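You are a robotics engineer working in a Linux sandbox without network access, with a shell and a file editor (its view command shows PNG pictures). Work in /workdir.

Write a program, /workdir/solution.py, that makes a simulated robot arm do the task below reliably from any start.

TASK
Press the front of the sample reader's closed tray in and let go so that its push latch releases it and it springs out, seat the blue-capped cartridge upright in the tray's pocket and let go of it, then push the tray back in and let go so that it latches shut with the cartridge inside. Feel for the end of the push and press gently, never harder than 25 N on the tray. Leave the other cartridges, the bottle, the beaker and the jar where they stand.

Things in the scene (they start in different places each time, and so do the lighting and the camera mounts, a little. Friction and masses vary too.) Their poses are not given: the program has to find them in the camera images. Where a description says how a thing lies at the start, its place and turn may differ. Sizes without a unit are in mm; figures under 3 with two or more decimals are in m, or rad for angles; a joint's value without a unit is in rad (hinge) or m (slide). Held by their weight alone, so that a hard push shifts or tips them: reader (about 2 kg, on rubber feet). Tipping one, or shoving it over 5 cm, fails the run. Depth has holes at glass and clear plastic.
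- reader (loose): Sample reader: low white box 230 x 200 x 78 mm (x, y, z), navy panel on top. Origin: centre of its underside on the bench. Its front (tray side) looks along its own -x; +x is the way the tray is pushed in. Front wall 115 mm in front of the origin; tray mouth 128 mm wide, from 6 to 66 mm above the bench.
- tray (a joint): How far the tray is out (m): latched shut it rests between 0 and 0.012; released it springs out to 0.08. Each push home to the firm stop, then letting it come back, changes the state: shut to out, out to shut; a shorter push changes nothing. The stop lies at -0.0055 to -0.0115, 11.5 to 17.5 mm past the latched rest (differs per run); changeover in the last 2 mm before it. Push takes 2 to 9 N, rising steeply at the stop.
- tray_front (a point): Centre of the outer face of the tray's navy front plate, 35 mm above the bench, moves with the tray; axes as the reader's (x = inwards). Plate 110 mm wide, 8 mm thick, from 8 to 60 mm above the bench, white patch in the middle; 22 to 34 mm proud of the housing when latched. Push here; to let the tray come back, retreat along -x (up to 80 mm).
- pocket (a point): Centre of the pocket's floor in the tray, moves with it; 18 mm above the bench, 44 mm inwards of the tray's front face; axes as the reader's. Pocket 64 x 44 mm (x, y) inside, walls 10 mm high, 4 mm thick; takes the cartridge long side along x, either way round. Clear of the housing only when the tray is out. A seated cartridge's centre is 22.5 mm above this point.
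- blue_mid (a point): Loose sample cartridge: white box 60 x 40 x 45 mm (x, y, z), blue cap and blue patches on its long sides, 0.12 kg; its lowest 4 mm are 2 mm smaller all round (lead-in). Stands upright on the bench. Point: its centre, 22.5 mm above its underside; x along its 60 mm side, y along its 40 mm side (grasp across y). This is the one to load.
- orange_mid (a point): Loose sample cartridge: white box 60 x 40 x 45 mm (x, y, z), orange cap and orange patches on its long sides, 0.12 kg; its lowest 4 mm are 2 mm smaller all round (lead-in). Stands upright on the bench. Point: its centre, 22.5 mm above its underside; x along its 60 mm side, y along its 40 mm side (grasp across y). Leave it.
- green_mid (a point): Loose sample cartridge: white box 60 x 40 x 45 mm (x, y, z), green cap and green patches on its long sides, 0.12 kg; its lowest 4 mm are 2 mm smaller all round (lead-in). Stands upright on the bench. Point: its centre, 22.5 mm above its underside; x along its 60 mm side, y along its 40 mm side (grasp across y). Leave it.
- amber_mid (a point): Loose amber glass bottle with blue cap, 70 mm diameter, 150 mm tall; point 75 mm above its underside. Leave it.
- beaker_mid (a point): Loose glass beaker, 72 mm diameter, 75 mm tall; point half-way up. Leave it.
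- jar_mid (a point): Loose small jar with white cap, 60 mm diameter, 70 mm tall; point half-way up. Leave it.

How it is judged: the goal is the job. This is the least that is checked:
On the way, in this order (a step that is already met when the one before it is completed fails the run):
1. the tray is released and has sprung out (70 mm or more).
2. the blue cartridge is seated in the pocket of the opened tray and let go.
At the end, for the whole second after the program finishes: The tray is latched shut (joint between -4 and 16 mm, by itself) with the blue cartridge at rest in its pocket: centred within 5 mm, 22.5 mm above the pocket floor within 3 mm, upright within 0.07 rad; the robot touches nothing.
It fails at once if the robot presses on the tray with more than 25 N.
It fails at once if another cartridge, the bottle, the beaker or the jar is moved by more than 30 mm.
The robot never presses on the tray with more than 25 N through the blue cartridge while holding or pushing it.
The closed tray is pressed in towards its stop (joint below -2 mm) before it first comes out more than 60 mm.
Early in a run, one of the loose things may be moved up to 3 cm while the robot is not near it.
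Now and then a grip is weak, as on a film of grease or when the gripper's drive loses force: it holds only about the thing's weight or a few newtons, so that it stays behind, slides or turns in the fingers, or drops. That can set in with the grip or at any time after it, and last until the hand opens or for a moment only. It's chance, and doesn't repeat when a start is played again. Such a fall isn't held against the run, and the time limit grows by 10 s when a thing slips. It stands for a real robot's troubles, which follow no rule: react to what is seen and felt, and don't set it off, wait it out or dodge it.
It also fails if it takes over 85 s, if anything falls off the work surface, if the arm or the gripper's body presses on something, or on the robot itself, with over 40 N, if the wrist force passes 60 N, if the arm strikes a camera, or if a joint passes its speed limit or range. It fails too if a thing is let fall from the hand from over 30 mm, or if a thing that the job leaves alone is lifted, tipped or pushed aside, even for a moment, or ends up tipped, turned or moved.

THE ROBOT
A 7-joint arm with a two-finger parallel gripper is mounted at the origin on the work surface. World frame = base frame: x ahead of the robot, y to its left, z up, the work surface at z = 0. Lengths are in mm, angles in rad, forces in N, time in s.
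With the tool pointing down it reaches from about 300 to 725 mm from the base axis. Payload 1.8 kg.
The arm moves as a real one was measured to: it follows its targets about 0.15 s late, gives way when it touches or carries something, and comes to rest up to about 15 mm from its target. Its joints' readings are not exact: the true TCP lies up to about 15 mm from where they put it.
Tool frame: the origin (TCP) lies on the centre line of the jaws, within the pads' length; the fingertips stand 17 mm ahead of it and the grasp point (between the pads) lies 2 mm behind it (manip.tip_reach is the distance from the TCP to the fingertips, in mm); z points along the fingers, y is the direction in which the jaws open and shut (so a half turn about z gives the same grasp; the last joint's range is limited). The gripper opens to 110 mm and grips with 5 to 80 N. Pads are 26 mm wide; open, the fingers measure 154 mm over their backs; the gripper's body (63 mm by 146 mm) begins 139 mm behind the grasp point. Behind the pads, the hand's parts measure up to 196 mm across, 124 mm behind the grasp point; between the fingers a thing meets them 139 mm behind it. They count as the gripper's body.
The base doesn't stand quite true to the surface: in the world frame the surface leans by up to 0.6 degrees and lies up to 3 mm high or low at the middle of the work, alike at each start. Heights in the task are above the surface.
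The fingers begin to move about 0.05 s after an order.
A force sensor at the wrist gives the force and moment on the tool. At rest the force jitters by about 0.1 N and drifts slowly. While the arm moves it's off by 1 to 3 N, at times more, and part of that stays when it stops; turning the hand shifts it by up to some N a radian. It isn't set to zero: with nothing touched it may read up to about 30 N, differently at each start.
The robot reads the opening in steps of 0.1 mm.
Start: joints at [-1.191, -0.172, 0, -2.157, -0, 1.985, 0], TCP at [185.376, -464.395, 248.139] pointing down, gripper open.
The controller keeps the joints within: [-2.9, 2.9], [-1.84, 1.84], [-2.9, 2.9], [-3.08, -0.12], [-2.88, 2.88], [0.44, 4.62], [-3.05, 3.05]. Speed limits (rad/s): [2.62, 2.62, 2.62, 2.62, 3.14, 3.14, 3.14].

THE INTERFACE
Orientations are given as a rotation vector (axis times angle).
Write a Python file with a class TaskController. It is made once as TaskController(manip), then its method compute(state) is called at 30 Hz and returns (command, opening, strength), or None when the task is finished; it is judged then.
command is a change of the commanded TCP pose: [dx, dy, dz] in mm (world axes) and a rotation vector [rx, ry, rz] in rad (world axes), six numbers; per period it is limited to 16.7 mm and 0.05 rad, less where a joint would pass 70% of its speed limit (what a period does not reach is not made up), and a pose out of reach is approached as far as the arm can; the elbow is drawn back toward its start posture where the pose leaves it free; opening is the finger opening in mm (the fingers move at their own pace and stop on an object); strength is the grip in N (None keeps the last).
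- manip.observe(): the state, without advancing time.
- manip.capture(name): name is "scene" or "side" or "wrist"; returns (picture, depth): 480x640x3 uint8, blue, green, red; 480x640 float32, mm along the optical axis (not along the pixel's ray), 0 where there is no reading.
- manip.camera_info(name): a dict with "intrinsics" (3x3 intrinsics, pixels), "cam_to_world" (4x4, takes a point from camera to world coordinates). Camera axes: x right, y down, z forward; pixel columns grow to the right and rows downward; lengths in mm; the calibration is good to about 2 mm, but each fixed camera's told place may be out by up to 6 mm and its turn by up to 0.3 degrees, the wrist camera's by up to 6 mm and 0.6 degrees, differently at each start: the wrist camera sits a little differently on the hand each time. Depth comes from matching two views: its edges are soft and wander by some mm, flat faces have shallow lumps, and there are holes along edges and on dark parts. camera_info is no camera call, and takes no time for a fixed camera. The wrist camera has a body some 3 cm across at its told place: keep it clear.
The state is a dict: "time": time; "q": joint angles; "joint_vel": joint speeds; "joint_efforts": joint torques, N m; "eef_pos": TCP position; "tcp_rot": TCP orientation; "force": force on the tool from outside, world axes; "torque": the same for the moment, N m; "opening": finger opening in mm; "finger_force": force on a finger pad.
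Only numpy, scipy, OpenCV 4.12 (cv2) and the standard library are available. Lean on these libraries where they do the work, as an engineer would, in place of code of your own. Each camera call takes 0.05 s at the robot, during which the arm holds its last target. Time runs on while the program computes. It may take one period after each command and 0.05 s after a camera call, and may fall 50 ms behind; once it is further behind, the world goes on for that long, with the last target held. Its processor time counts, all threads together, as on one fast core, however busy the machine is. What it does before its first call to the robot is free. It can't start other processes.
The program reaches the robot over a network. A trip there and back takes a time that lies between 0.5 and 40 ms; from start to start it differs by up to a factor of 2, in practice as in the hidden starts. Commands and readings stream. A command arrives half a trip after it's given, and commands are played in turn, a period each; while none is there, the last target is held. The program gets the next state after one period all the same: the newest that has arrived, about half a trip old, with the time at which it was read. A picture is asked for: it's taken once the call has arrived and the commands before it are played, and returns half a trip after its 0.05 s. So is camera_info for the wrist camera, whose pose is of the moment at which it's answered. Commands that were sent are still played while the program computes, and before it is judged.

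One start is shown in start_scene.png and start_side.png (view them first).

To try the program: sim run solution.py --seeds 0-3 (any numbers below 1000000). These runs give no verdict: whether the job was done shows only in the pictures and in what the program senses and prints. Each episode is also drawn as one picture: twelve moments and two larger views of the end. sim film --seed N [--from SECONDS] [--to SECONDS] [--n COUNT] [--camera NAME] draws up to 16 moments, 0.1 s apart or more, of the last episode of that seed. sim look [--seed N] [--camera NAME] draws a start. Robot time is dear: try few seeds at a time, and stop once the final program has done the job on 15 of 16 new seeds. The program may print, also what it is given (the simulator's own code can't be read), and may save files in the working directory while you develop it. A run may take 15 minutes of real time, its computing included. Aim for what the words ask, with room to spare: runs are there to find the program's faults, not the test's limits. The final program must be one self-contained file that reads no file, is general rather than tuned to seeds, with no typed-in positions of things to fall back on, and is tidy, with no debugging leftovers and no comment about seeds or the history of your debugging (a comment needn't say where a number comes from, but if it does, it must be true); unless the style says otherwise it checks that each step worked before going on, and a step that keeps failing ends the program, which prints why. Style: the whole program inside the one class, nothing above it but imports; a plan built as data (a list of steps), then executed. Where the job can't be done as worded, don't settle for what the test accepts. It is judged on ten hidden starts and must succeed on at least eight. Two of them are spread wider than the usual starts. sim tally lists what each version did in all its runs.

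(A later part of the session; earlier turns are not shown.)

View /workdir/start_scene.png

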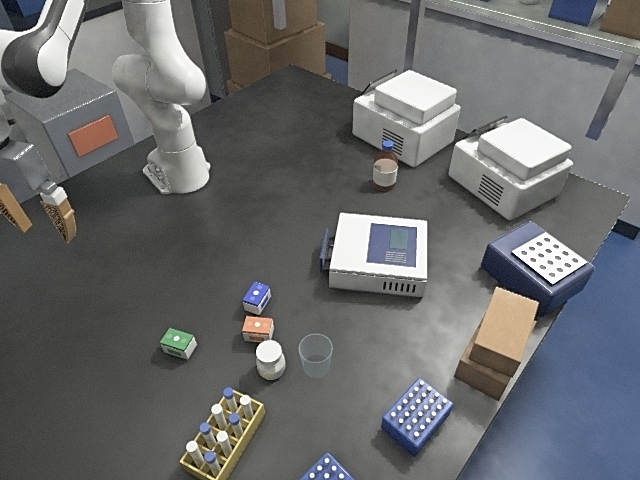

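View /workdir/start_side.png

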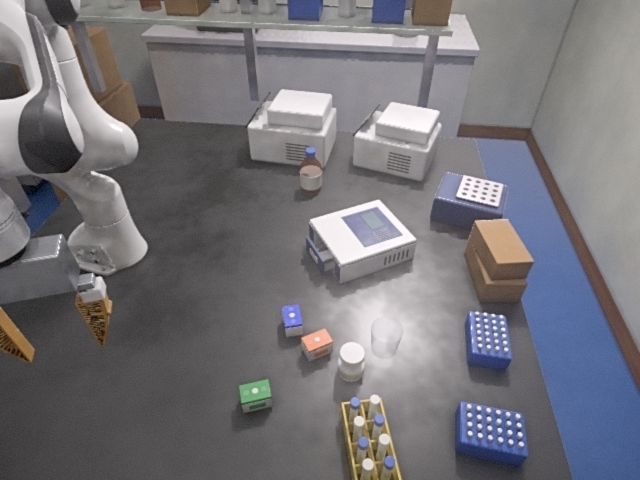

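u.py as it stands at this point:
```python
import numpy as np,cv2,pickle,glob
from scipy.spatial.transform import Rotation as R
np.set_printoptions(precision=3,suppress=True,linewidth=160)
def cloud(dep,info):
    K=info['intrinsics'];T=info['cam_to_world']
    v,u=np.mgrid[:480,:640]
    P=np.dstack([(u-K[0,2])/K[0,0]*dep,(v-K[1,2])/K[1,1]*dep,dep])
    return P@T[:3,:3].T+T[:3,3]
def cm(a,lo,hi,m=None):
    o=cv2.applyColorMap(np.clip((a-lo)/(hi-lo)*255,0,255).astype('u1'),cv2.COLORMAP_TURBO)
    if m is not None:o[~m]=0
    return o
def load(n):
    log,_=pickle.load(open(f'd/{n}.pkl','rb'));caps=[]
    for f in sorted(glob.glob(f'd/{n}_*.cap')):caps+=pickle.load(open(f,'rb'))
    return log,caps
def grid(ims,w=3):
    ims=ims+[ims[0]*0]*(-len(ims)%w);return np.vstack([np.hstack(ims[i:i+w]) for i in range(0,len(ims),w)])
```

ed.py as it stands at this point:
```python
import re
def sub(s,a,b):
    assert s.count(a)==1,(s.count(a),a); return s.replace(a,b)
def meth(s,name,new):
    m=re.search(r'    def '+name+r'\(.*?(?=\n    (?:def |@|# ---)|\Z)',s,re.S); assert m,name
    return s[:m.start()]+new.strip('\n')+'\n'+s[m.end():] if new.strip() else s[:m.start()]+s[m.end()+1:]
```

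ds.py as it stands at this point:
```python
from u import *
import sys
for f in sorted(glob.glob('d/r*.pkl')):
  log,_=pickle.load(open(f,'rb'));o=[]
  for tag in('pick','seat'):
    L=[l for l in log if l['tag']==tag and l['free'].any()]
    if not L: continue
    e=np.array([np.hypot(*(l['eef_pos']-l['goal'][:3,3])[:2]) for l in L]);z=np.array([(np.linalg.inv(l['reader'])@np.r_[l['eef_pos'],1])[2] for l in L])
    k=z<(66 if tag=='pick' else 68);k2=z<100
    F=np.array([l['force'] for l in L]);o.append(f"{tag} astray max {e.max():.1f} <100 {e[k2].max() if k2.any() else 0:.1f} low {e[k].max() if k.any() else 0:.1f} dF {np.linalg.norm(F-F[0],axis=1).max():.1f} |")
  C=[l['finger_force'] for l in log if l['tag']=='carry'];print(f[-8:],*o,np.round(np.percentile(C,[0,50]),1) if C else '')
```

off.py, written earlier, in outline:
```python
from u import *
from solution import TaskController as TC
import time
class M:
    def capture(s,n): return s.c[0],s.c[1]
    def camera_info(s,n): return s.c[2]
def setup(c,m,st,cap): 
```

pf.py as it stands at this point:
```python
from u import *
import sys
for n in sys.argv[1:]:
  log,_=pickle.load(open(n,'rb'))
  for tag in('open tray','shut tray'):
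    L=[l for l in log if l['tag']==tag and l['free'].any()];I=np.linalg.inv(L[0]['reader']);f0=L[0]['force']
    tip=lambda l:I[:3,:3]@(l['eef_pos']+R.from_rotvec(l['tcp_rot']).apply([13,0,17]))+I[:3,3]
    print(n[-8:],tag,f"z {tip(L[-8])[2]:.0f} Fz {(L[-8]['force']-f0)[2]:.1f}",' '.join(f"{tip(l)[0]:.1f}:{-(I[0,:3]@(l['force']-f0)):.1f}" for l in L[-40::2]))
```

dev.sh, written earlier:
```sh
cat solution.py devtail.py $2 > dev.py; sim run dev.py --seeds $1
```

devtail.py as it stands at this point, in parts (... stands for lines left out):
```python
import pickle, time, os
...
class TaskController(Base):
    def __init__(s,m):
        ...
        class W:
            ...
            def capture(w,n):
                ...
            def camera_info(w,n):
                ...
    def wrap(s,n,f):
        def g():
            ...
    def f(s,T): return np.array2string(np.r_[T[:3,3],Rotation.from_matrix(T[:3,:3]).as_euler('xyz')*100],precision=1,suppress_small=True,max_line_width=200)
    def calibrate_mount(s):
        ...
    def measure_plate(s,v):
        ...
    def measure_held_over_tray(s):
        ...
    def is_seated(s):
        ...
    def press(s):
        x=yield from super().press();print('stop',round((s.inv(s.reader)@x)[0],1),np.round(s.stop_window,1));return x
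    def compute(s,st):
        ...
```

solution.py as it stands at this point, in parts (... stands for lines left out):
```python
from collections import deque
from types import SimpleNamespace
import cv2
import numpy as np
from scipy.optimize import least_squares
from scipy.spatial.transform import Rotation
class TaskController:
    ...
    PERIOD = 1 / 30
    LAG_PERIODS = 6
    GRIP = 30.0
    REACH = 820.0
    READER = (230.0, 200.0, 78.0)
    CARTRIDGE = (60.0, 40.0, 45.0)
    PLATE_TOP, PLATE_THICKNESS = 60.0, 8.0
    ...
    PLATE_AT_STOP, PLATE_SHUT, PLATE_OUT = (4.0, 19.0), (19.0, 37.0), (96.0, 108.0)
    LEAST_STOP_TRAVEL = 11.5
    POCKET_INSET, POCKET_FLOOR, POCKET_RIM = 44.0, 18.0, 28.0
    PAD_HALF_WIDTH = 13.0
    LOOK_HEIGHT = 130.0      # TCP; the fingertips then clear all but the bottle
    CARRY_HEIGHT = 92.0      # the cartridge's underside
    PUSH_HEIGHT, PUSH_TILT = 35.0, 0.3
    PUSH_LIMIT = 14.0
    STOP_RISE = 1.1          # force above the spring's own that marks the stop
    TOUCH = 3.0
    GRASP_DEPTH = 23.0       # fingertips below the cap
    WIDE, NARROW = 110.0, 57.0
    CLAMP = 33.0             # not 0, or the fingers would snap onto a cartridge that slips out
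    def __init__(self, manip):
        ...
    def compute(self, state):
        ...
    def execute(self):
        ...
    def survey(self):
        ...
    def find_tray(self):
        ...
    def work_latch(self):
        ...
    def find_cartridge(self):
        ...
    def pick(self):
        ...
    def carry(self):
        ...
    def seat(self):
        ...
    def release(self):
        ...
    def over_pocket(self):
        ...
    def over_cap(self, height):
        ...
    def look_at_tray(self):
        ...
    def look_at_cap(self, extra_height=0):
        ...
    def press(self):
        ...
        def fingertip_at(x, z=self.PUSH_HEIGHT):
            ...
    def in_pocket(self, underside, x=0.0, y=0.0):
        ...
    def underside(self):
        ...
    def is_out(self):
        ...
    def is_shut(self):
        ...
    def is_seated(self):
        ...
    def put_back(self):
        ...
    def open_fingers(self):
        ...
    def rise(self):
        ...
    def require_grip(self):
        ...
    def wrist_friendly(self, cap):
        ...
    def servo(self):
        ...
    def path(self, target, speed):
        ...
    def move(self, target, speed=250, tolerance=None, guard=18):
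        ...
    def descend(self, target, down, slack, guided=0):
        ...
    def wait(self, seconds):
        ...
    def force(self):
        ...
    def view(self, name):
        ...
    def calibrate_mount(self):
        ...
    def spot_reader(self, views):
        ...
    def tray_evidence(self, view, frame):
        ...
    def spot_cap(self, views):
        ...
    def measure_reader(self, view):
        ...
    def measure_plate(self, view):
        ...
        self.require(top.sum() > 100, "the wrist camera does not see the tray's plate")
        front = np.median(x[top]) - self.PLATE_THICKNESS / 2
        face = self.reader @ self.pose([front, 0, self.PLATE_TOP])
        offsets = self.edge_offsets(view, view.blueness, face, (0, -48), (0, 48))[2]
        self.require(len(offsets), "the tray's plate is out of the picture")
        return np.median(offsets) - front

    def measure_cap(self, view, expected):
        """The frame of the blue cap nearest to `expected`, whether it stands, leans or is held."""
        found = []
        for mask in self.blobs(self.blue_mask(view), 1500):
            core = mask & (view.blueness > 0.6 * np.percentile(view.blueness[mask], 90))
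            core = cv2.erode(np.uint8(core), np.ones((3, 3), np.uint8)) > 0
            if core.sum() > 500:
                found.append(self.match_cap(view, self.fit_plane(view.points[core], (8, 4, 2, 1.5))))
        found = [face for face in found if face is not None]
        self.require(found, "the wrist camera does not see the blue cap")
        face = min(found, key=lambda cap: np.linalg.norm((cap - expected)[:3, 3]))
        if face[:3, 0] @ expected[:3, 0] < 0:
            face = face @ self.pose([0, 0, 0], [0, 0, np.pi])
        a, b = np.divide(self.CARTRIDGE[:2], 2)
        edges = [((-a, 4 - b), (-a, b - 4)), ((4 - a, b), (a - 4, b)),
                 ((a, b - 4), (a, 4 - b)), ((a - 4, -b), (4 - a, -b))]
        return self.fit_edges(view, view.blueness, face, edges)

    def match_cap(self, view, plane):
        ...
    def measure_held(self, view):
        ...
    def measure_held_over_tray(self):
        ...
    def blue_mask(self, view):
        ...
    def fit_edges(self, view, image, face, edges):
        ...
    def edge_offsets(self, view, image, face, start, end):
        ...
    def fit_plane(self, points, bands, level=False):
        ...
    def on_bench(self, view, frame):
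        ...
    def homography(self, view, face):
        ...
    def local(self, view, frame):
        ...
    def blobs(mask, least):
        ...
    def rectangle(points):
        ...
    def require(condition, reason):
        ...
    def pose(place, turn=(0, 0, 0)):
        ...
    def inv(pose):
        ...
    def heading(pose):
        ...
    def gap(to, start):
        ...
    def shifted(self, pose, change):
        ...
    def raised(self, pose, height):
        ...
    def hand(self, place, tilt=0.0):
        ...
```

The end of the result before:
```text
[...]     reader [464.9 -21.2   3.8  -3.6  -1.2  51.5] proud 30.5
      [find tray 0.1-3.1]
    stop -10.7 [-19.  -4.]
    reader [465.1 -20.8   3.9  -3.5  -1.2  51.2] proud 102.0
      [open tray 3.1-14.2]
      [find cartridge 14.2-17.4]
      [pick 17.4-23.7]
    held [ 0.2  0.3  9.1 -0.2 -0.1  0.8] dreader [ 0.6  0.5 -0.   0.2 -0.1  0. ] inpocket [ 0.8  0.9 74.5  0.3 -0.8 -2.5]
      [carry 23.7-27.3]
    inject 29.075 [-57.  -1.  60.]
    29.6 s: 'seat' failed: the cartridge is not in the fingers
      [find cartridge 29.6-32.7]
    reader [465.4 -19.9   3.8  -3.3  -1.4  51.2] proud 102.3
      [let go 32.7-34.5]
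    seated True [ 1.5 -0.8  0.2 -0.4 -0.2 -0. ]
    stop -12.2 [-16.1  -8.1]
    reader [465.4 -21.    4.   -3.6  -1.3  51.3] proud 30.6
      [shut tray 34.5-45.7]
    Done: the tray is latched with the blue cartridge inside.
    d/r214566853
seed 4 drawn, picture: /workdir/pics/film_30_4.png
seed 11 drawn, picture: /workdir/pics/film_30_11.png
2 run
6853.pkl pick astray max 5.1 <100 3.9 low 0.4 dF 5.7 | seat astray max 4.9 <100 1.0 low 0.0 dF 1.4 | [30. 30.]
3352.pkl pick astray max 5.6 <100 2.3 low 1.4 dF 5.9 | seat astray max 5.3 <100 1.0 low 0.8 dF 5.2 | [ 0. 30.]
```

```bash
cd /workdir; rm d/r* d/s*; cat > sv.py <<'E'
Dev=TaskController
class TaskController(Dev):
    KEEP=0
    def __init__(s,m):
        super().__init__(m); s.plan=[dict(name='x',run=s.x,retry='x',tries=1)]
    def x(s):
        yield from s.survey()
        V=[]
        for k in s.caps[1:3]:
            class M:
                capture=lambda _,n:(k[2],k[3]); camera_info=lambda _,n:k[4]
            s.manip=M();V.append(s.view(k[1]))
        o=[]
        for v in V:
            try:o.append(s.spot_reader([v])[:2,3].round())
            except RuntimeError:o.append('NOREADER')
            try:o.append(s.spot_cap([v])[:2,3].round())
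            except RuntimeError:o.append('NOCAP')
        v=V[1];P=s.local(v,s.reader)[v.valid&(v.height>25)&(v.height<130)]
        k=(P[:,0]<-50)&(P[:,0]>-150);d1=abs(P[k,1]).min() if k.any() else 999
        k=(P[:,0]<-50)&(abs(P[:,1])<35);d2=P[k,0].max() if k.any() else -999
        P=s.local(v,s.cap)[v.valid&(v.height>25)&(v.height<130)];k=(abs(P[:,0])<22)&(abs(P[:,1])>36)
        print('LAY',*o,'yaw %.2f'%s.heading(s.reader),'side %.0f ahead %.0f fingers %.0f'%(d1,d2,abs(P[k,1]).min()),'r %.0f'%np.hypot(*s.cap[:2,3]))
E
sh dev.sh 100-131 sv.py | grep -E "LAY|fail|Err|mount" | paste - - | cut -c1-170; rm d/r*
```

```bash
cd /workdir; sed -n 1,400p solution.py
```

```text
    mount [ 3.1 -0.5  3.6]	    LAY [551. 177.] [ 528. -227.] [537. 178.] [ 521. -230.] yaw 0.50 side 403 ahead -584 fingers 37 r 575
    mount [ 2.7 -1.4  3.5]	    LAY [628. -80.] [ 617. -335.] [625. -82.] [ 615. -340.] yaw 0.80 side 81 ahead -153 fingers 110 r 702
    mount [-2.6 -0.  -3.5]	    LAY [498. -58.] [ 554. -207.] [500. -55.] [ 555. -209.] yaw 0.66 side 33 ahead -143 fingers 93 r 592
    mount [ 2.8 -3.2  1.6]	    LAY [612. 102.] [ 512. -277.] [603. 116.] [ 507. -264.] yaw 0.91 side 437 ahead -999 fingers 77 r 582
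    mount [2.3 0.4 3.4]	    LAY [586.  98.] [ 569. -232.] [576. 102.] [ 560. -227.] yaw 0.57 side 374 ahead -603 fingers 360 r 614
    mount [-1.3 -5.3  2.5]	    LAY [551. 101.] [ 460. -343.] [554. 104.] [ 468. -342.] yaw 0.76 side 383 ahead -596 fingers 210 r 580
    mount [-0.4 -0.3  5.5]	    LAY [547.  71.] [ 551. -146.] [552.  75.] NOCAP yaw 0.74 side 120 ahead -534 fingers 392 r 570
    mount [-0.8 -1.4  0.8]	    LAY [619.   5.] [ 450. -295.] [611.  10.] [ 441. -292.] yaw 0.86 side 94 ahead -315 fingers 249 r 529
    mount [ 3.9  0.4 -2. ]	    LAY [556.  91.] [ 548. -251.] [568.  89.] [ 556. -251.] yaw 0.65 side 212 ahead -574 fingers 165 r 609
    mount [-1.8 -6.7  2.4]	    LAY [518.  32.] [ 582. -256.] [514.  29.] [ 573. -258.] yaw 0.64 side 224 ahead -493 fingers 214 r 636
    mount [ 2.4 -0.3  4.4]	    LAY [579.  72.] [ 619. -133.] [576.  67.] [ 622. -138.] yaw 0.76 side 142 ahead -258 fingers 412 r 637
    mount [ 1.1 -1.6  2.1]	    LAY [513.  67.] [ 472. -377.] [521.  59.] [ 480. -380.] yaw 0.82 side 273 ahead -521 fingers 149 r 612
    mount [-1.4 -3.8  3.4]	    LAY [541. 107.] [ 585. -109.] [537. 106.] [ 580. -109.] yaw 0.51 side 169 ahead -560 fingers 133 r 595
    mount [-5.4 -2.1  2.5]	    LAY [492. -51.] [ 622. -270.] [496. -56.] [ 625. -275.] yaw 0.80 side 56 ahead -452 fingers 330 r 679
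    mount [ 1.  -0.5 -0.7]	    LAY [510.  67.] [ 700. -116.] [510.  67.] [ 702. -121.] yaw 0.87 side 259 ahead -557 fingers 144 r 710
    mount [-4.4  0.2 -3. ]	    LAY [560.  36.] [ 492. -417.] [553.  47.] [ 486. -414.] yaw 0.91 side 164 ahead -243 fingers 227 r 638
    mount [-5.6  2.8  0.5]	    LAY [589. -56.] [ 524. -408.] [595. -52.] [ 529. -406.] yaw 0.95 side 15 ahead -141 fingers 133 r 667
    mount [-3.3 -1.2 -2.7]	    LAY [512. 124.] [ 560. -257.] [523. 126.] [ 573. -255.] yaw 0.67 side 231 ahead -540 fingers 104 r 627
    mount [-0.4  1.  -0.1]	    LAY [499.  34.] [ 545. -383.] [510.  40.] [ 559. -382.] yaw 0.64 side 202 ahead -475 fingers 123 r 677
    mount [ 6.3 -2.3  4.3]	    LAY [612.  -7.] [ 486. -199.] [621.  -7.] [ 498. -193.] yaw 0.56 side 111 ahead -571 fingers 55 r 534
    mount [-1.7  2.5  0.5]	    LAY [622. -76.] [ 579. -294.] [613. -73.] [ 575. -291.] yaw 0.83 side 180 ahead -198 fingers 106 r 645
    mount [-3.7 -4.   3.8]	    LAY [533.  74.] [ 546. -296.] [529.  70.] [ 547. -296.] yaw 0.80 side 225 ahead -540 fingers 69 r 621
    mount [ 1.5 -1.  -2.5]	    LAY [550.   2.] [ 553. -412.] [553.  -6.] [ 555. -420.] yaw 0.59 side 89 ahead -505 fingers 190 r 696
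    mount [0.3 0.2 3.8]	    LAY [502.  23.] [ 536. -246.] [508.  15.] [ 537. -249.] yaw 0.56 side 210 ahead -479 fingers 83 r 590
    mount [ 3.1 -0.9 -2.2]	    LAY [565.  97.] [ 466. -323.] [558.  98.] [ 455. -325.] yaw 0.89 side 547 ahead -622 fingers 164 r 567
    mount [-1.  -2.3  4.4]	    LAY [570. 148.] [ 448. -247.] [570. 159.] [ 451. -237.] yaw 0.58 side 420 ahead -608 fingers 60 r 509
    mount [0.2 1.3 1. ]	    LAY [595.  -0.] [ 563. -208.] [594. -11.] [ 562. -218.] yaw 0.99 side 275 ahead -234 fingers 124 r 603
    mount [ 1.3  2.  -1.6]	    LAY [519.  76.] [ 594. -123.] [528.  75.] [ 605. -126.] yaw 0.95 side 148 ahead -999 fingers 153 r 606
    mount [-3.2 -4.4  4.9]	    LAY [522. 149.] [ 368. -289.] [517. 141.] [ 366. -299.] yaw 0.72 side 305 ahead -577 fingers 550 r 468
    mount [ 2.5  2.1 -0.4]	    LAY [529.  84.] [586. -86.] [525.  88.] [582. -87.] yaw 0.93 side 108 ahead -999 fingers 84 r 588
    mount [ 2.4 -5.8  1.5]	    LAY [549.  68.] [ 635. -247.] [553.  65.] [ 642. -249.] yaw 0.70 side 272 ahead -549 fingers 50 r 681
    mount [-3.2  1.5  1.1]	    LAY [616.  13.] [ 477. -215.] [615.   4.] [ 476. -223.] yaw 0.58 side 171 ahead -571 fingers 110 r 525
```

```text
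from collections import deque
from types import SimpleNamespace

import cv2
import numpy as np
from scipy.optimize import least_squares
from scipy.spatial.transform import Rotation


class TaskController:
    """Opens the reader's tray, loads the blue cartridge and latches the tray shut.

    Poses are 4x4 matrices in mm. The fixed cameras only tell the wrist camera where to
    look; everything that is touched is measured with the wrist camera from close by, so
    that the arm's own position error cancels.

    Frames: `reader` lies on the bench under the middle of the front wall, x inwards;
    `cap` lies at the centre of the cartridge's top, x along it, z out of it.
    Steps and motions are generators that yield once per control period. A step that did
    not work raises RuntimeError.
    """

    PERIOD = 1 / 30
    LAG_PERIODS = 6
    GRIP = 30.0
    REACH = 820.0

    READER = (230.0, 200.0, 78.0)
    CARTRIDGE = (60.0, 40.0, 45.0)
    PLATE_TOP, PLATE_THICKNESS = 60.0, 8.0
    # How far the plate stands proud of the housing, with room for measuring error.
    PLATE_AT_STOP, PLATE_SHUT, PLATE_OUT = (4.0, 19.0), (19.0, 37.0), (96.0, 108.0)
    LEAST_STOP_TRAVEL = 11.5
    POCKET_INSET, POCKET_FLOOR, POCKET_RIM = 44.0, 18.0, 28.0
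    PAD_HALF_WIDTH = 13.0

    LOOK_HEIGHT = 130.0      # TCP; the fingertips then clear all but the bottle
    CARRY_HEIGHT = 92.0      # the cartridge's underside
    PUSH_HEIGHT, PUSH_TILT = 35.0, 0.3
    PUSH_LIMIT = 14.0
    STOP_RISE = 1.1          # force above the spring's own that marks the stop
    TOUCH = 3.0
    GRASP_DEPTH = 23.0       # fingertips below the cap
    WIDE, NARROW = 110.0, 57.0
    CLAMP = 33.0             # not 0, or the fingers would snap onto a cartridge that slips out

    def __init__(self, manip):
        self.manip = manip
        self.plan = [
            dict(name="survey", run=self.survey, retry="survey", tries=3),
            dict(name="find tray", run=self.find_tray, retry="find tray", tries=3),
            dict(name="open tray", run=self.work_latch, unless=self.is_out, until=self.is_out,
                 retry="find tray", tries=4),
            dict(name="find cartridge", run=self.find_cartridge, retry="find cartridge", tries=3),
            dict(name="pick", run=self.pick, unless=self.is_seated, retry="find cartridge", tries=4),
            dict(name="carry", run=self.carry, unless=self.is_seated, retry="find cartridge", tries=3),
            dict(name="seat", run=self.seat, unless=self.is_seated, until=self.is_seated,
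                 retry="find cartridge", tries=3),
            dict(name="let go", run=self.release, until=self.is_seated, retry="find cartridge", tries=3),
            dict(name="shut tray", run=self.work_latch, unless=self.is_shut, until=self.is_shut,
                 retry="shut tray", tries=3),
        ]
        self.runner = self.execute()

        self.state = self.tool = self.goal = self.sent = None
        self.opening = self.WIDE
        self.trail = deque(maxlen=self.LAG_PERIODS)
        self.forces = deque(maxlen=3)
        self.trim = np.zeros(6)
        self.trimmed = np.eye(3)

        self.home = self.told_mount = self.mount = None
        self.reader = self.proud = None
        self.cap = self.held = self.picked_from = None
        self.stop_window = (-self.PLATE_AT_STOP[1], -self.PLATE_AT_STOP[0])
        self.fingertip = np.array([self.PAD_HALF_WIDTH, 0.0, manip.tip_reach])

    def compute(self, state):
        self.state = state
        self.tool = self.pose(state["eef_pos"], state["tcp_rot"])
        self.forces.append(state["force"])
        if self.goal is None:
            self.home = self.goal = self.sent = self.tool
        try:
            next(self.runner)
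        except StopIteration:
            return None
        return self.servo(), self.opening, self.GRIP

    def execute(self):
        """Runs the plan. A step is skipped if `unless` holds and has failed if `until` does not
        hold after it; a failure sends the plan back to the step named in `retry`."""
        names = [step["name"] for step in self.plan]
        failures = dict.fromkeys(names, 0)
        index = 0
        while index < len(self.plan):
            step = self.plan[index]
            try:
                if not ("unless" in step and step["unless"]()):
                    yield from step["run"]()
                if "until" in step:
                    self.require(step["until"](), f"the check {step['until'].__name__} is not met")
                index += 1
            except RuntimeError as reason:
                print(f"{self.state['time']:.1f} s: '{step['name']}' failed: {reason}")
                failures[step["name"]] += 1
                if failures[step["name"]] >= step["tries"]:
                    print(f"Giving up: '{step['name']}' keeps failing: {reason}")
                    return
                index = names.index(step["retry"])
        print("Done: the tray is latched with the blue cartridge inside.")

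    # ---------------------------------------------------------------- steps

    def survey(self):
        yield from self.wait(0.1)
        self.calibrate_mount()
        views = [self.view("scene"), self.view("side")]
        self.reader = self.spot_reader(views)
        self.cap = self.spot_cap(views)

    def find_tray(self):
        yield from self.look_at_tray()
        if abs(self.inv(self.reader) @ self.tool - self.over_pocket())[:2, 3].max() > 15:
            yield from self.look_at_tray()

    def work_latch(self):
        """Presses the tray once and looks at it; if that changed nothing, the next press may go deeper."""
        was_out = self.is_out()
        fingertip = yield from self.press()
        yield from self.look_at_tray()
        stop = (self.inv(self.reader) @ fingertip)[0]
        self.stop_window = (stop - 1, stop + 8) if self.is_out() == was_out else (stop - 5, stop + 3)

    def find_cartridge(self):
        if self.opening == self.CLAMP and self.state["opening"] > self.CLAMP + 3:
            yield from self.put_back()
        yield from self.open_fingers()
        yield from self.rise()
        try:
            yield from self.look_at_cap()
        except RuntimeError:
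            yield from self.move(self.home)
            self.cap = self.spot_cap([self.view("scene"), self.view("side")])
            yield from self.look_at_cap(extra_height=60)

    def pick(self):
        self.opening, self.held = self.NARROW, None
        yield from self.move(self.over_cap(50))
        touched = yield from self.descend(self.over_cap(18), -self.cap[:3, 2], slack=5)
        self.require(not touched, "the fingers came down on something")
        self.cap = self.measure_cap(self.view("wrist"), self.cap)
        self.picked_from = self.cap
        touched = yield from self.descend(self.over_cap(-self.GRASP_DEPTH), -self.cap[:3, 2], slack=3.5)
        self.require(not touched, "the fingers came down on something")
        self.opening = self.CLAMP
        yield from self.wait(0.5)
        self.require_grip()
        self.measure_held(self.view("wrist"))
        before = self.held
        yield from self.move(self.raised(self.tool, 20), speed=60)
        self.measure_held(self.view("wrist"))
        slip = abs(self.gap(self.held, before))
        self.require(slip[:3].max() < 4 and slip[3:].max() < 0.1, "the cartridge slipped in the fingers")

    def carry(self):
        climb = self.CARRY_HEIGHT - self.underside()[2]
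        yield from self.move(self.raised(self.goal, max(climb, 0)), speed=150)
        yield from self.move(self.in_pocket(self.CARRY_HEIGHT), speed=170, tolerance=4)
        self.measure_held_over_tray()

    def seat(self):
        for nudge in [(0, 0), (0, 0), (2, 0), (-2, 0)]:
            down = -self.reader[:3, 2]
            yield from self.descend(self.in_pocket(self.POCKET_RIM + 12, *nudge), down, slack=4)
            self.measure_held_over_tray()
            yield from self.descend(self.in_pocket(self.POCKET_FLOOR - 4, *nudge), down, slack=2, guided=12)
            self.measure_held_over_tray()
            if self.is_seated():
                return
            yield from self.move(self.in_pocket(self.PLATE_TOP, x=4), speed=40)

    def release(self):
        yield from self.open_fingers()
        view = yield from self.look_at_tray()
        self.cap = self.measure_cap(view, self.cap)

    # ---------------------------------------------------------------- skills

    def over_pocket(self):
        return self.hand([self.POCKET_INSET - np.mean(self.PLATE_OUT), 0, self.LOOK_HEIGHT])

    def over_cap(self, height):
        """The tool pose with the fingertips at this height over the cap."""
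        return self.cap @ self.hand([0, 0, self.manip.tip_reach + height])

    def look_at_tray(self):
        yield from self.rise()
        self.opening = self.WIDE
        yield from self.move(self.reader @ self.over_pocket(), tolerance=5)
        view = self.view("wrist")
        self.reader = self.measure_reader(view)
        self.proud = self.measure_plate(view)
        return view

    def look_at_cap(self, extra_height=0):
        """Looks down on the cartridge, with the hand turned the way it will grasp."""
        for _ in range(3):
            x, y, top = self.cap[:3, 3]
            self.opening = self.WIDE
            height = max(self.LOOK_HEIGHT, top + 70) + extra_height
            yaw = self.heading(self.wrist_friendly(self.cap))
            yield from self.move(self.pose([x, y, height], [0, 0, yaw]) @ self.hand([0, 0, 0]), tolerance=5)
            self.cap = self.wrist_friendly(self.measure_cap(self.view("wrist"), self.cap))
            if np.hypot(*(self.cap[:2, 3] - [x, y])) < 25 and np.cos(self.heading(self.cap) - yaw) > 0.9:
                break
        self.require(self.cap[2, 2] > 0.8, "the cartridge does not stand upright")

    def press(self):
        """Pushes the tray to its stop with the shut fingertips, lets it come back, and returns where they stopped.

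        The reader slides at little more than the spring's force, so the stop is told by
        the fingertips stalling while the force rises, and they drag downwards on the plate
        to load the reader's feet.
        """
        def fingertip_at(x, z=self.PUSH_HEIGHT):
            return self.reader @ self.hand([x, 0, z], self.PUSH_TILT) @ self.pose(-self.fingertip)

        clear = -self.PLATE_OUT[1] - 8
        start = max(-self.proud - 42, clear)
        inwards, sideways = self.reader[:3, :2].T
        earliest, latest = self.stop_window
        earliest = max(earliest, -self.proud + self.LEAST_STOP_TRAVEL - 2)
        self.opening = 0.0
        yield from self.move(fingertip_at(start - 5, self.READER[2] + 20))
        yield from self.move(fingertip_at(start), speed=90, tolerance=4, guard=8)
        if self.is_shut():
            shift = (self.measure_reader(self.view("wrist")) - self.reader)[:2, 3]
            self.require(np.linalg.norm(shift) < 6, "the reader has been moved")
        zero, places, pushes = self.force(), [], []
        self.trimmed = np.outer(sideways, sideways)
        for _ in range(round(10 / self.PERIOD)):
            fingertip = self.tool @ np.r_[self.fingertip, 1]
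            x, _, z, _ = self.inv(self.reader) @ fingertip
            force = self.force() - zero
            push = -force @ inwards
            places.append(x)
            pushes.append(push)
            if push > self.PUSH_LIMIT or x > latest:
                break
            if x > earliest:
                spring = [f for p, f in zip(places, pushes) if x - 7 < p < x - 1] or [np.inf]
                if x - places[-5:][0] < 0.7 and push > np.median(spring) + self.STOP_RISE:
                    break
            speed = np.clip(2 * (earliest - x), 10, 45)
            drag = 3 * (0.5 * push - force[2]) if push > 2.5 and z > self.PUSH_HEIGHT - 8 else 0
            self.goal = self.raised(self.pose(inwards * speed * self.PERIOD) @ self.goal, -drag * self.PERIOD)
            yield
        self.goal = fingertip_at(x - 1)
        yield from self.wait(0.2)
        yield from self.move(fingertip_at(clear), speed=100)
        return fingertip

    def in_pocket(self, underside, x=0.0, y=0.0):
        """The tool pose that holds the cartridge over the pocket at this height."""
        place = [self.POCKET_INSET - self.proud + x, y, underside + self.CARTRIDGE[2]]
        return self.reader @ self.pose(place) @ self.inv(self.held)

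    def underside(self):
        """The middle of the held cartridge's underside, in the reader's frame."""
        return (self.inv(self.reader) @ self.tool @ self.held @ [0, 0, -self.CARTRIDGE[2], 1])[:3]

    def is_out(self):
        return self.PLATE_OUT[0] <= self.proud <= self.PLATE_OUT[1]

    def is_shut(self):
        return self.PLATE_SHUT[0] <= self.proud <= self.PLATE_SHUT[1]

    def is_seated(self):
        local = self.inv(self.reader) @ self.cap
        x, y, z = local[:3, 3] - [self.POCKET_INSET - self.proud, 0, self.POCKET_FLOOR + self.CARTRIDGE[2]]
        return abs(x) < 4.5 and abs(y) < 4 and abs(z) < 2.5 and local[2, 2] > np.cos(0.06)

    def put_back(self):
        """Sets the cartridge down where it was picked up."""
        self.cap, self.held = self.picked_from, None
        place = self.over_cap(-self.GRASP_DEPTH)
        if np.hypot(*(self.tool - place)[:2, 3]) > 20:
            yield from self.rise()
            yield from self.move(self.raised(place, self.goal[2, 3] - place[2, 3]), speed=170)
        yield from self.descend(place, -self.reader[:3, 2], slack=5)

    def open_fingers(self):
        self.held = None
        if self.opening < self.NARROW:
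            self.opening = self.NARROW
            yield from self.wait(0.4)

    def rise(self):
        climb = self.LOOK_HEIGHT - 10 - (self.inv(self.reader) @ self.goal)[2, 3]
        if climb > 5:
            yield from self.move(self.raised(self.goal, climb), speed=130)

    def require_grip(self):
        if self.held is not None:
            self.cap = self.tool @ self.held
        if not self.CLAMP + 3 < self.state["opening"] < self.CARTRIDGE[1] + 8:
            self.goal = self.tool
            raise RuntimeError("the cartridge is not in the fingers")

    def wrist_friendly(self, cap):
        """Of the cap's two equal frames, the one that keeps the last joint far from its limits."""
        outward = cap[:2, 3] / np.hypot(*cap[:2, 3])
        if cap[:2, 0] @ (2 * outward + self.reader[:2, 0]) >= 0:
            return cap
        return cap @ self.pose([0, 0, 0], [0, 0, np.pi])

    # ---------------------------------------------------------------- motion

    def servo(self):
        """The command that follows `goal`, with an integral trim against the arm's sag and friction.

        The trim rests during fast moves, and `trimmed` leaves out the directions in which contact is sought.
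        """
        self.trail.append(self.goal)
        error = self.gap(self.trail[0], self.tool)
        error[:3] = self.trimmed @ error[:3]
        pace = self.gap(self.goal, self.trail[0]) / (self.LAG_PERIODS * self.PERIOD)
        gain = 2.8 / (1 + np.sum((pace / np.repeat([70, 0.15], 3)) ** 2))
        bound = np.repeat([25, 0.08], 3)
        self.trim = np.clip(self.trim + gain * self.PERIOD * error, -bound, bound)
        command = self.gap(self.shifted(self.goal, self.trim), self.sent)
        command /= max(1, np.linalg.norm(command[:3]) / 16, np.linalg.norm(command[3:]) / 0.048)
        self.sent = self.shifted(self.sent, command)
        return command

    def path(self, target, speed):
        """One pose per period from `goal` to `target`, at a mean speed."""
        change = self.gap(target, self.goal)
        distance = np.linalg.norm(change[:3])
        seconds = max(distance / speed, np.linalg.norm(change[3:]) / 0.9, np.sqrt(distance / 250), 0.1)
        shares = np.linspace(0, 1, int(seconds / self.PERIOD) + 2)[1:]
        return [self.shifted(self.goal, share * change) for share in shares ** 2 * (3 - 2 * shares)]

    def move(self, target, speed=250, tolerance=None, guard=18):
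        """Moves to `target` and, given a tolerance, waits there until the arm has come to rest."""
        zero = self.force()
        self.trimmed = np.eye(3)
        poses = self.path(target, speed) + [target] * self.LAG_PERIODS
        calm, previous = 0, self.tool
        for count, pose in enumerate(poses + [target] * (45 if tolerance else 0)):
            if np.linalg.norm(self.force() - zero) > guard:
                self.goal = self.tool
                self.require(False, "the hand ran into something")
            if self.held is not None:
                self.require_grip()
            if tolerance:
                error = self.gap(target, self.tool)
                near = np.linalg.norm(error[:3]) < tolerance and np.linalg.norm(error[3:]) < 0.02 * tolerance
                still = np.linalg.norm(self.gap(self.tool, previous)[:3]) < 0.2
                calm, previous = (calm + 1 if near and still else 0), self.tool
                if count >= len(poses) and calm >= 3:
                    break
            self.goal = pose
            yield

    def descend(self, target, down, slack, guided=0):
        """Goes along `down` to `target`, or until something is touched; returns whether it was.

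        Joint friction swings the hand aside as it sets off, so it slows to a creep while it is
        `slack` out of line, except over the last `guided` mm.
        """
        zero, ahead = self.force(), (target - self.goal)[:3, 3] @ down
        self.trimmed = np.eye(3) - np.outer(down, down)
        for _ in range(round(8 / self.PERIOD)):
            if self.held is not None:
                self.require_grip()
            error = (target - self.tool)[:3, 3]
            remaining = error @ down
            if (zero - self.force()) @ down > self.TOUCH:
                self.goal = self.pose(-down * remaining) @ target
                return True
            if remaining < 0:
                return False
            speed = np.clip(1.2 * remaining, 14, 32)
            if remaining > guided:
                speed *= np.clip(2 - 2 * np.linalg.norm(self.trimmed @ error) / slack, 0.15, 1)
            ahead -= speed * self.PERIOD
            self.goal = self.pose(-down * ahead) @ target
            yield
        raise RuntimeError("the hand does not get down")

    def wait(self, seconds):
        for _ in range(round(seconds / self.PERIOD)):
            yield

    def force(self):
        return np.mean(self.forces, axis=0)

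    # ---------------------------------------------------------------- vision
```

```bash
cd /workdir; F=""; for s in 100 130 119 101 102 116; do F="$F $(sim look --seed $s --camera side | cut -d' ' -f2)"; done; python3 -c "
from u import *
import sys
cv2.imwrite('m.png',grid([cv2.resize(cv2.imread(f)[170:450,170:470],None,fx=2,fy=2,interpolation=cv2.INTER_CUBIC) for f in sys.argv[1:]]))" $F
```

View /workdir/m.png

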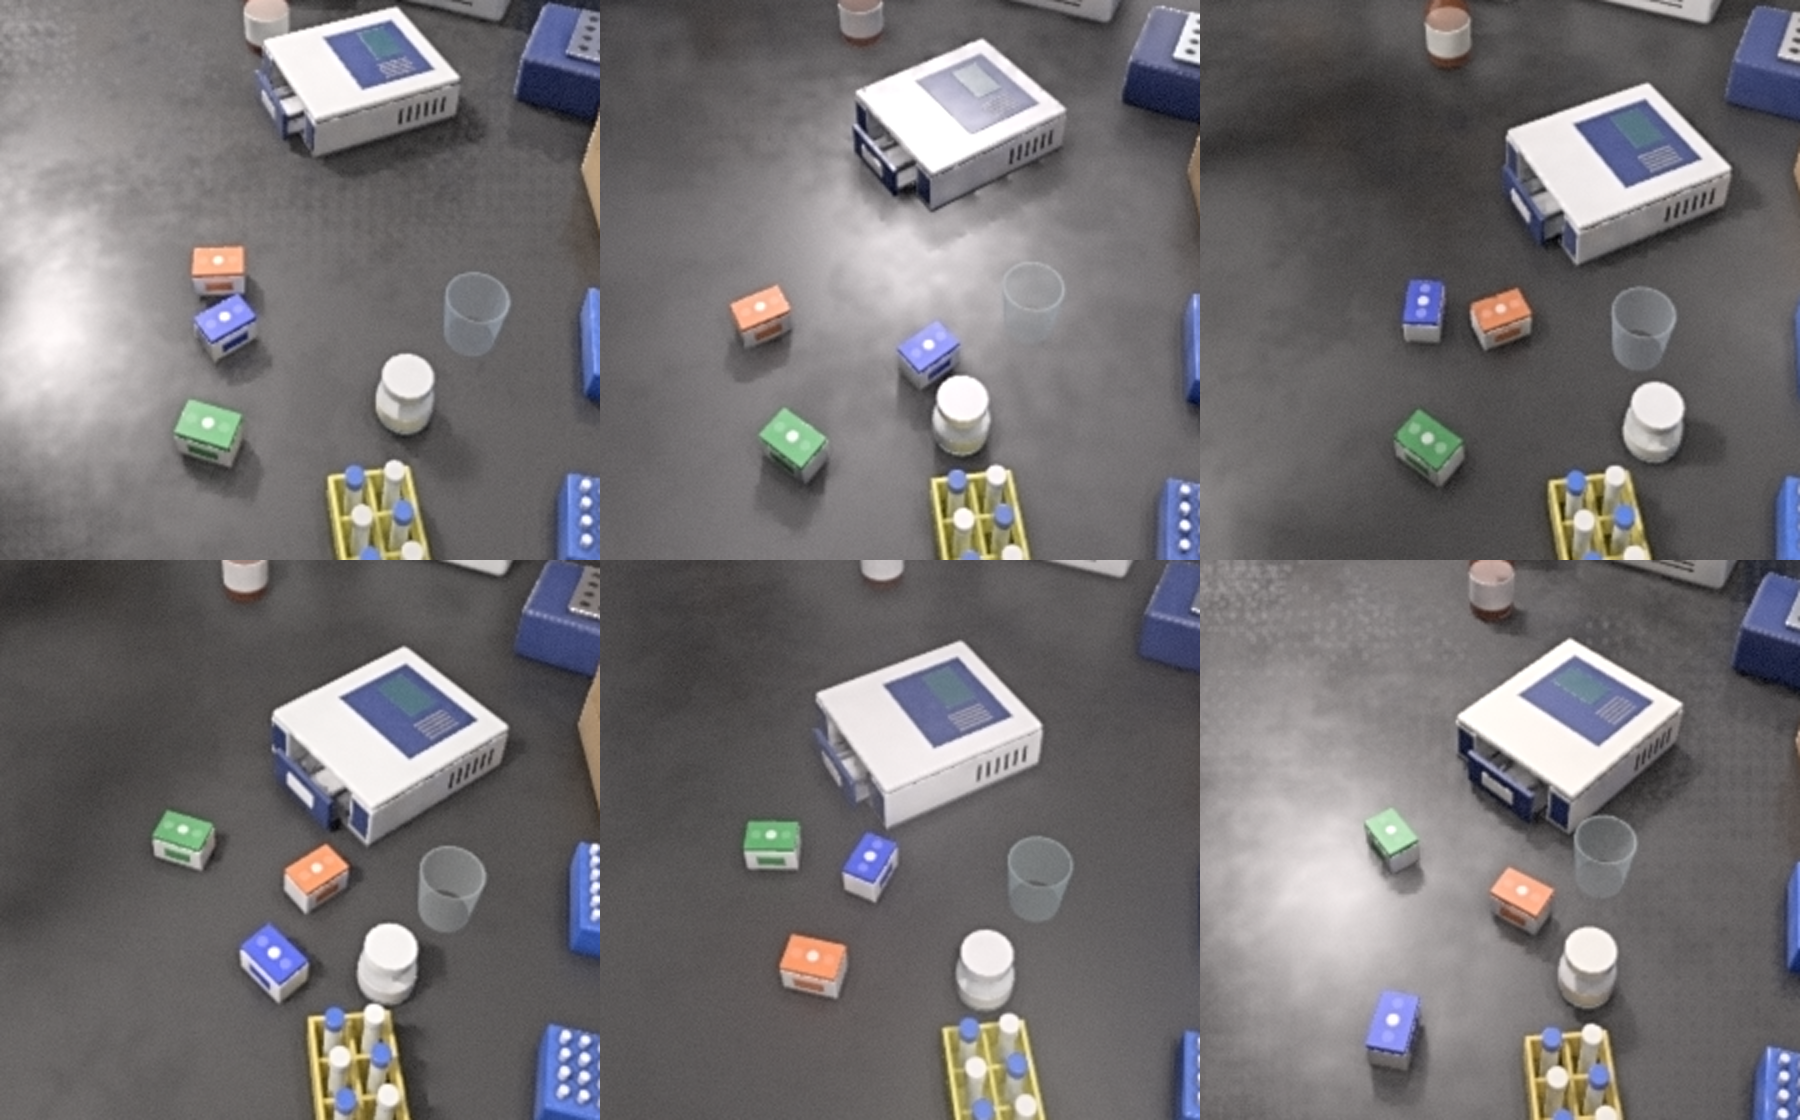

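```bash
cd /workdir; python3 - <<'E'
from ed import *
s=open('solution.py').read()
s=sub(s,"        self.proud = self.measure_plate(view)\n        return view","        self.proud = self.measure_plate(view)\n        self.lane = self.free_lane(view)\n        return view")
s=sub(s,"self.reader = self.proud = None","self.reader = self.proud = self.lane = None")
s=sub(s,"self.hand([x, 0, z], self.PUSH_TILT)","self.hand([x, self.lane, z], self.PUSH_TILT)")
s=sub(s,'''        clear = -self.PLATE_OUT[1] - 8
        start = max(-self.proud - 42, clear)
        inwards, sideways = self.reader[:3, :2].T
''','''        start = max(-self.proud - 42, -self.PUSH_STANDOFF)
        inwards, sideways, up = self.reader[:3, :3].T
''')
s=sub(s,'''        yield from self.move(fingertip_at(start - 5, self.READER[2] + 20))
        yield from self.move(fingertip_at(start), speed=90, tolerance=4, guard=8)
''','''        yield from self.move(fingertip_at(start, self.READER[2] + 15))
        touched = yield from self.descend(fingertip_at(start), -up, slack=6)
        self.require(not touched, "the fingers came down on something")
        yield from self.wait(0.2)
''')
s=sub(s,"fingertip_at(clear), speed=100)","fingertip_at(-self.PUSH_STANDOFF), speed=90)")
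s=sub(s,"    PUSH_LIMIT = 14.0\n","    PUSH_STANDOFF = 111.0    # fingertips from the housing, just clear of the opened tray\n    PUSH_LIMIT = 14.0\n")
s=sub(s,"    def measure_cap(self, view, expected):",'''    def free_lane(self, view):
        """Where across the plate to press, as near its middle as what stands before the opened tray allows."""
        x, y, z = cv2.split(self.local(view, self.reader))
        ahead = view.valid & (z > 20) & (z < 90) & (x < -self.PUSH_STANDOFF) & (x > -220) & (abs(y) < 90)
        ahead = cv2.morphologyEx(np.uint8(ahead), cv2.MORPH_OPEN, np.ones((7, 7), np.uint8)) > 0
        behind_fingers = (-x[ahead] - self.PUSH_STANDOFF - 32).clip(0)

        def room(lane):
            return np.hypot(behind_fingers, (abs(y[ahead] - lane) - 8).clip(0)).min(initial=18)

        return max(sorted(range(-42, 43, 6), key=abs), key=room)

    def measure_cap(self, view, expected):''')
s=sub(s,'''                self.require(False, "the hand ran into something")''','''                raise RuntimeError("the hand ran into something")''')
s=sub(s,'''                 retry="shut tray", tries=3),
''','''                 retry="find tray", tries=3),
''') if False else s
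s=sub(s,'''        was_out = self.is_out()
        fingertip = yield from self.press()
        yield from self.look_at_tray()
''','''        was_out = self.is_out()
        try:
            fingertip = yield from self.press()
        except RuntimeError:
            yield from self.look_at_tray()
            raise
        yield from self.look_at_tray()
''')
s=sub(s,'''retry="find tray", tries=4),''','''retry="open tray", tries=4),''')
open('solution.py','w').write(s)
s=open('devtail.py').read()
s=sub(s,"np.round(s.stop_window,1))","np.round(s.stop_window,1),'lane',s.lane)")
open('devtail.py','w').write(s)
E
sh dev.sh 101,102,116,130 > o3.txt; grep -vE "^    held|mount" o3.txt | cut -c1-150; python3 ds.py; cat > lane.py <<'E'
from off import *
ims=[]
for f in sorted(glob.glob('d/r*.pkl')):
  name=f[2:-4];log,caps=load(name);m=M();c=TC(m);setup(c,m,caps[0][5],caps[0][2:5]);c.calibrate_mount()
  k=[k for k in caps if k[0]=='let go'][0];c.reader=[l for l in log if l['tag']=='shut tray'][0]['reader'];m.c=k[2:5];v=c.view('wrist')
  P=c.local(v,c.reader);a=v.valid&(P[...,2]>20)&(P[...,2]<90)&(P[...,0]<-111);a=cv2.morphologyEx(np.uint8(a),cv2.MORPH_OPEN,np.ones((7,7),np.uint8))>0;P=P[a][::7]
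  ims+=[k[2]]
  for tag in('open tray','shut tray'):
    best=999;xm=0
    for l in log:
      if l['tag']!=tag:continue
      T=np.linalg.inv(c.reader)@c.pose(l['eef_pos'],l['tcp_rot'])
      if T[2,3]>80 or not len(P):continue
      Q=(P-T[:3,3])@T[:3,:3];d=(17-Q[:,2]);best=min(best,np.sqrt((abs(Q[:,0])-13).clip(0)**2+(abs(Q[:,1])-2-.4*d.clip(0)).clip(0)**2+(-d).clip(0)**2).min());xm=min(xm,(T@[13,0,17,1])[0])
    print(name,tag,'clearance %.0f tip min x %.0f'%(best,xm))
cv2.imwrite('m.png',grid(ims,2))
E
python3 lane.py;python3 pf.py d/r*.pkl | cut -c1-35,130-
```

View /workdir/m.png

```text
seed 101: ran (50.28 s, 0.15 s of it while the program computed)
  peaks (forces smoothed over 0.04 s; joint_speed as a share of its limit): {'wrist_N': 9.43, 'joint_speed': 0.5}
  printed:
      [survey 0.0-0.1]
    reader [634.8 -90.3   6.4  -3.5   0.2  80. ] proud 28.4
      [find tray 0.1-3.1]
    stop -9.8 [-19.  -4.] lane -18
    reader [635.1 -90.1   7.1  -3.4   0.   80. ] proud 101.9
      [open tray 3.1-15.1]
      [find cartridge 15.1-20.2]
      [pick 20.2-26.3]
      [carry 26.3-29.6]
      [seat 29.6-34.3]
    reader [635.1 -90.    7.5  -3.4  -0.   79.9] proud 101.8
      [let go 34.3-36.4]
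    seated True [-0.2 -1.6  0.2 -0.2  0.   0.3]
    stop -10.1 [-15.1  -7.1] lane -18
    reader [635.1 -90.1   7.1  -3.4   0.   80. ] proud 28.7
      [shut tray 36.4-48.8]
    Done: the tray is latched with the blue cartridge inside.
    d/r214838165
seed 102: ran (45.94 s, 0.08 s of it while the program computed)
  peaks (forces smoothed over 0.04 s; joint_speed as a share of its limit): {'wrist_N': 10.41, 'joint_speed': 0.61}
  printed:
      [survey 0.0-0.1]
    reader [508.9 -59.4   5.8  -3.5  -0.8  65.2] proud 25.8
      [find tray 0.1-3.1]
    stop -11.5 [-19.  -4.] lane 0
    reader [508.8 -58.9   6.1  -3.4  -1.   65. ] proud 101.4
      [open tray 3.1-14.6]
      [find cartridge 14.6-16.5]
      [pick 16.5-22.7]
      [carry 22.7-25.3]
      [seat 25.3-29.4]
    reader [509.3 -58.5   6.2  -3.3  -1.1  65. ] proud 101.4
      [let go 29.4-31.8]
    seated True [ 0.2 -1.6  0.1 -0.  -0.2  0.1]
    stop -12.2 [-16.7  -8.7] lane 0
    reader [508.9 -59.    6.1  -3.4  -0.9  65.2] proud 25.7
      [shut tray 31.8-44.5]
    Done: the tray is latched with the blue cartridge inside.
    d/r214836285
seed 116: ran (49.76 s, 0.15 s of it while the program computed)
  peaks (forces smoothed over 0.04 s; joint_speed as a share of its limit): {'wrist_N': 9.28, 'joint_speed': 0.53}
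  printed:
      [survey 0.0-0.1]
    reader [602.  -64.8   6.9  -3.3  -0.3  96.5] proud 24.9
      [find tray 0.1-3.3]
    stop -9.8 [-19.  -4.] lane -18
    reader [602.5 -64.8   7.4  -3.3  -0.5  96.5] proud 101.5
      [open tray 3.3-14.8]
      [find cartridge 14.8-19.1]
      [pick 19.1-25.4]
      [carry 25.4-29.9]
      [seat 29.9-34.6]
    reader [602.6 -64.6   7.9  -3.3  -0.5  96.5] proud 101.4
      [let go 34.6-36.3]
    seated True [-0.  -1.5  0.1 -0.  -0.1  0.3]
    stop -10.0 [-15.  -7.] lane -18
    reader [602.3 -65.5   7.4  -3.3  -0.5  96.3] proud 24.8
      [shut tray 36.3-48.2]
    Done: the tray is latched with the blue cartridge inside.
    d/r214841134
seed 130: ran (48.56 s, 0.23 s of it while the program computed)
  peaks (forces smoothed over 0.04 s; joint_speed as a share of its limit): {'wrist_N': 9.77, 'joint_speed': 0.61}
  printed:
      [survey 0.0-0.1]
    reader [563.7  65.7   4.5  -3.2  -1.3  71.1] proud 31.8
      [find tray 0.1-3.3]
    stop -12.9 [-19.  -4.] lane 0
    reader [564.9  65.7   4.9  -3.1  -1.6  70.9] proud 101.5
      [open tray 3.3-15.0]
      [find cartridge 15.0-18.4]
      [pick 18.4-24.7]
      [carry 24.7-28.2]
      [seat 28.2-32.3]
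    reader [563.9  66.3   4.9  -2.9  -1.6  70.9] proud 101.4
      [let go 32.3-34.5]
    seated True [ 0.2 -1.1  0.2  0.7  0.5 -0.1]
    stop -13.4 [-18.6 -10.6] lane 0
    reader [564.9  65.7   4.9  -3.2  -1.7  70.8] proud 31.7
      [shut tray 34.5-47.1]
    Done: the tray is latched with the blue cartridge inside.
    d/r214835576
seed 101 drawn, picture: /workdir/pics/film_66_101.png
seed 102 drawn, picture: /workdir/pics/film_66_102.png
seed 116 drawn, picture: /workdir/pics/film_66_116.png
seed 130 drawn, picture: /workdir/pics/film_66_130.png
4 run
5576.pkl pick astray max 4.7 <100 4.3 low 1.2 dF 5.5 | seat astray max 3.8 <100 1.4 low 0.9 dF 4.7 | [30. 30.]
6285.pkl pick astray max 4.0 <100 4.0 low 0.6 dF 4.2 | seat astray max 3.7 <100 2.1 low 1.1 dF 6.2 | [30. 30.]
8165.pkl pick astray max 4.1 <100 4.1 low 1.2 dF 5.6 | seat astray max 4.6 <100 1.9 low 0.9 dF 4.4 | [30. 30.]
1134.pkl pick astray max 4.2 <100 4.2 low 0.7 dF 3.9 | seat astray max 4.5 <100 2.0 low 1.4 dF 4.2 | [30. 30.]
r214835576 open tray clearance 999 tip min x 0
r214835576 shut tray clearance 999 tip min x 0
r214836285 open tray clearance 23 tip min x -111
r214836285 shut tray clearance 28 tip min x -113
r214838165 open tray clearance 19 tip min x -111
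r214838165 shut tray clearance 18 tip min x -114
r214841134 open tray clearance 20 tip min x -112
r214841134 shut tray clearance 19 tip min x -114
5576.pkl open tray z 32 Fz 5.7 -23.0 -16.7:4.1 -16.0:3.5 -15.2:3.9 -14.6:4.1 -14.0:4.2 -13.4:4.0 -13.0:5.5 -12.9:5.8 -12.8:6.1 -13.0:4.6
5576.pkl shut tray z 32 Fz 4.7 -26.1 -16.5:4.9 -16.0:5.0 -15.6:5.3 -15.2:4.9 -14.7:4.9 -14.1:4.7 -13.5:5.9 -13.4:6.3 -13.3:6.7 -13.6:4.7
6285.pkl open tray z 32 Fz 5.2 -22.8 -15.3:2.6 -14.6:2.5 -13.9:2.5 -13.3:3.2 -12.7:2.8 -12.2:2.8 -11.7:3.8 -11.5:4.3 -11.4:4.8 -11.6:2.9
6285.pkl shut tray z 28 Fz 5.7 -25.4 -15.4:3.8 -15.0:4.1 -14.5:4.1 -14.1:3.9 -13.5:4.1 -12.8:3.9 -12.3:5.3 -12.2:6.0 -12.1:6.0 -12.2:4.9
8165.pkl open tray z 32 Fz 4.4 -19.0 -13.6:2.9 -12.9:2.5 -12.1:2.9 -11.6:3.0 -11.0:3.2 -10.5:3.2 -9.9:3.9 -9.8:4.3 -9.8:4.5 -10.3:1.7
8165.pkl shut tray z 33 Fz 5.2 -19.0 -12.7:5.0 -12.3:5.1 -11.9:5.1 -11.4:5.2 -10.8:5.2 -10.3:5.9 -10.1:5.9 -10.1:6.4 -10.0:6.9 -10.3:4.4
1134.pkl open tray z 32 Fz 4.2 -19.6 -13.3:2.5 -12.6:2.2 -11.9:2.7 -11.3:2.7 -10.8:2.8 -10.3:3.2 -9.8:3.8 -9.8:4.4 -9.7:4.6 -10.2:0.8
1134.pkl shut tray z 32 Fz 4.4 -20.3 -12.7:4.6 -12.5:4.6 -12.2:4.9 -11.7:4.8 -11.1:5.0 -10.5:5.1 -10.1:5.9 -10.0:5.9 -9.9:6.3 -10.2:4.1
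```

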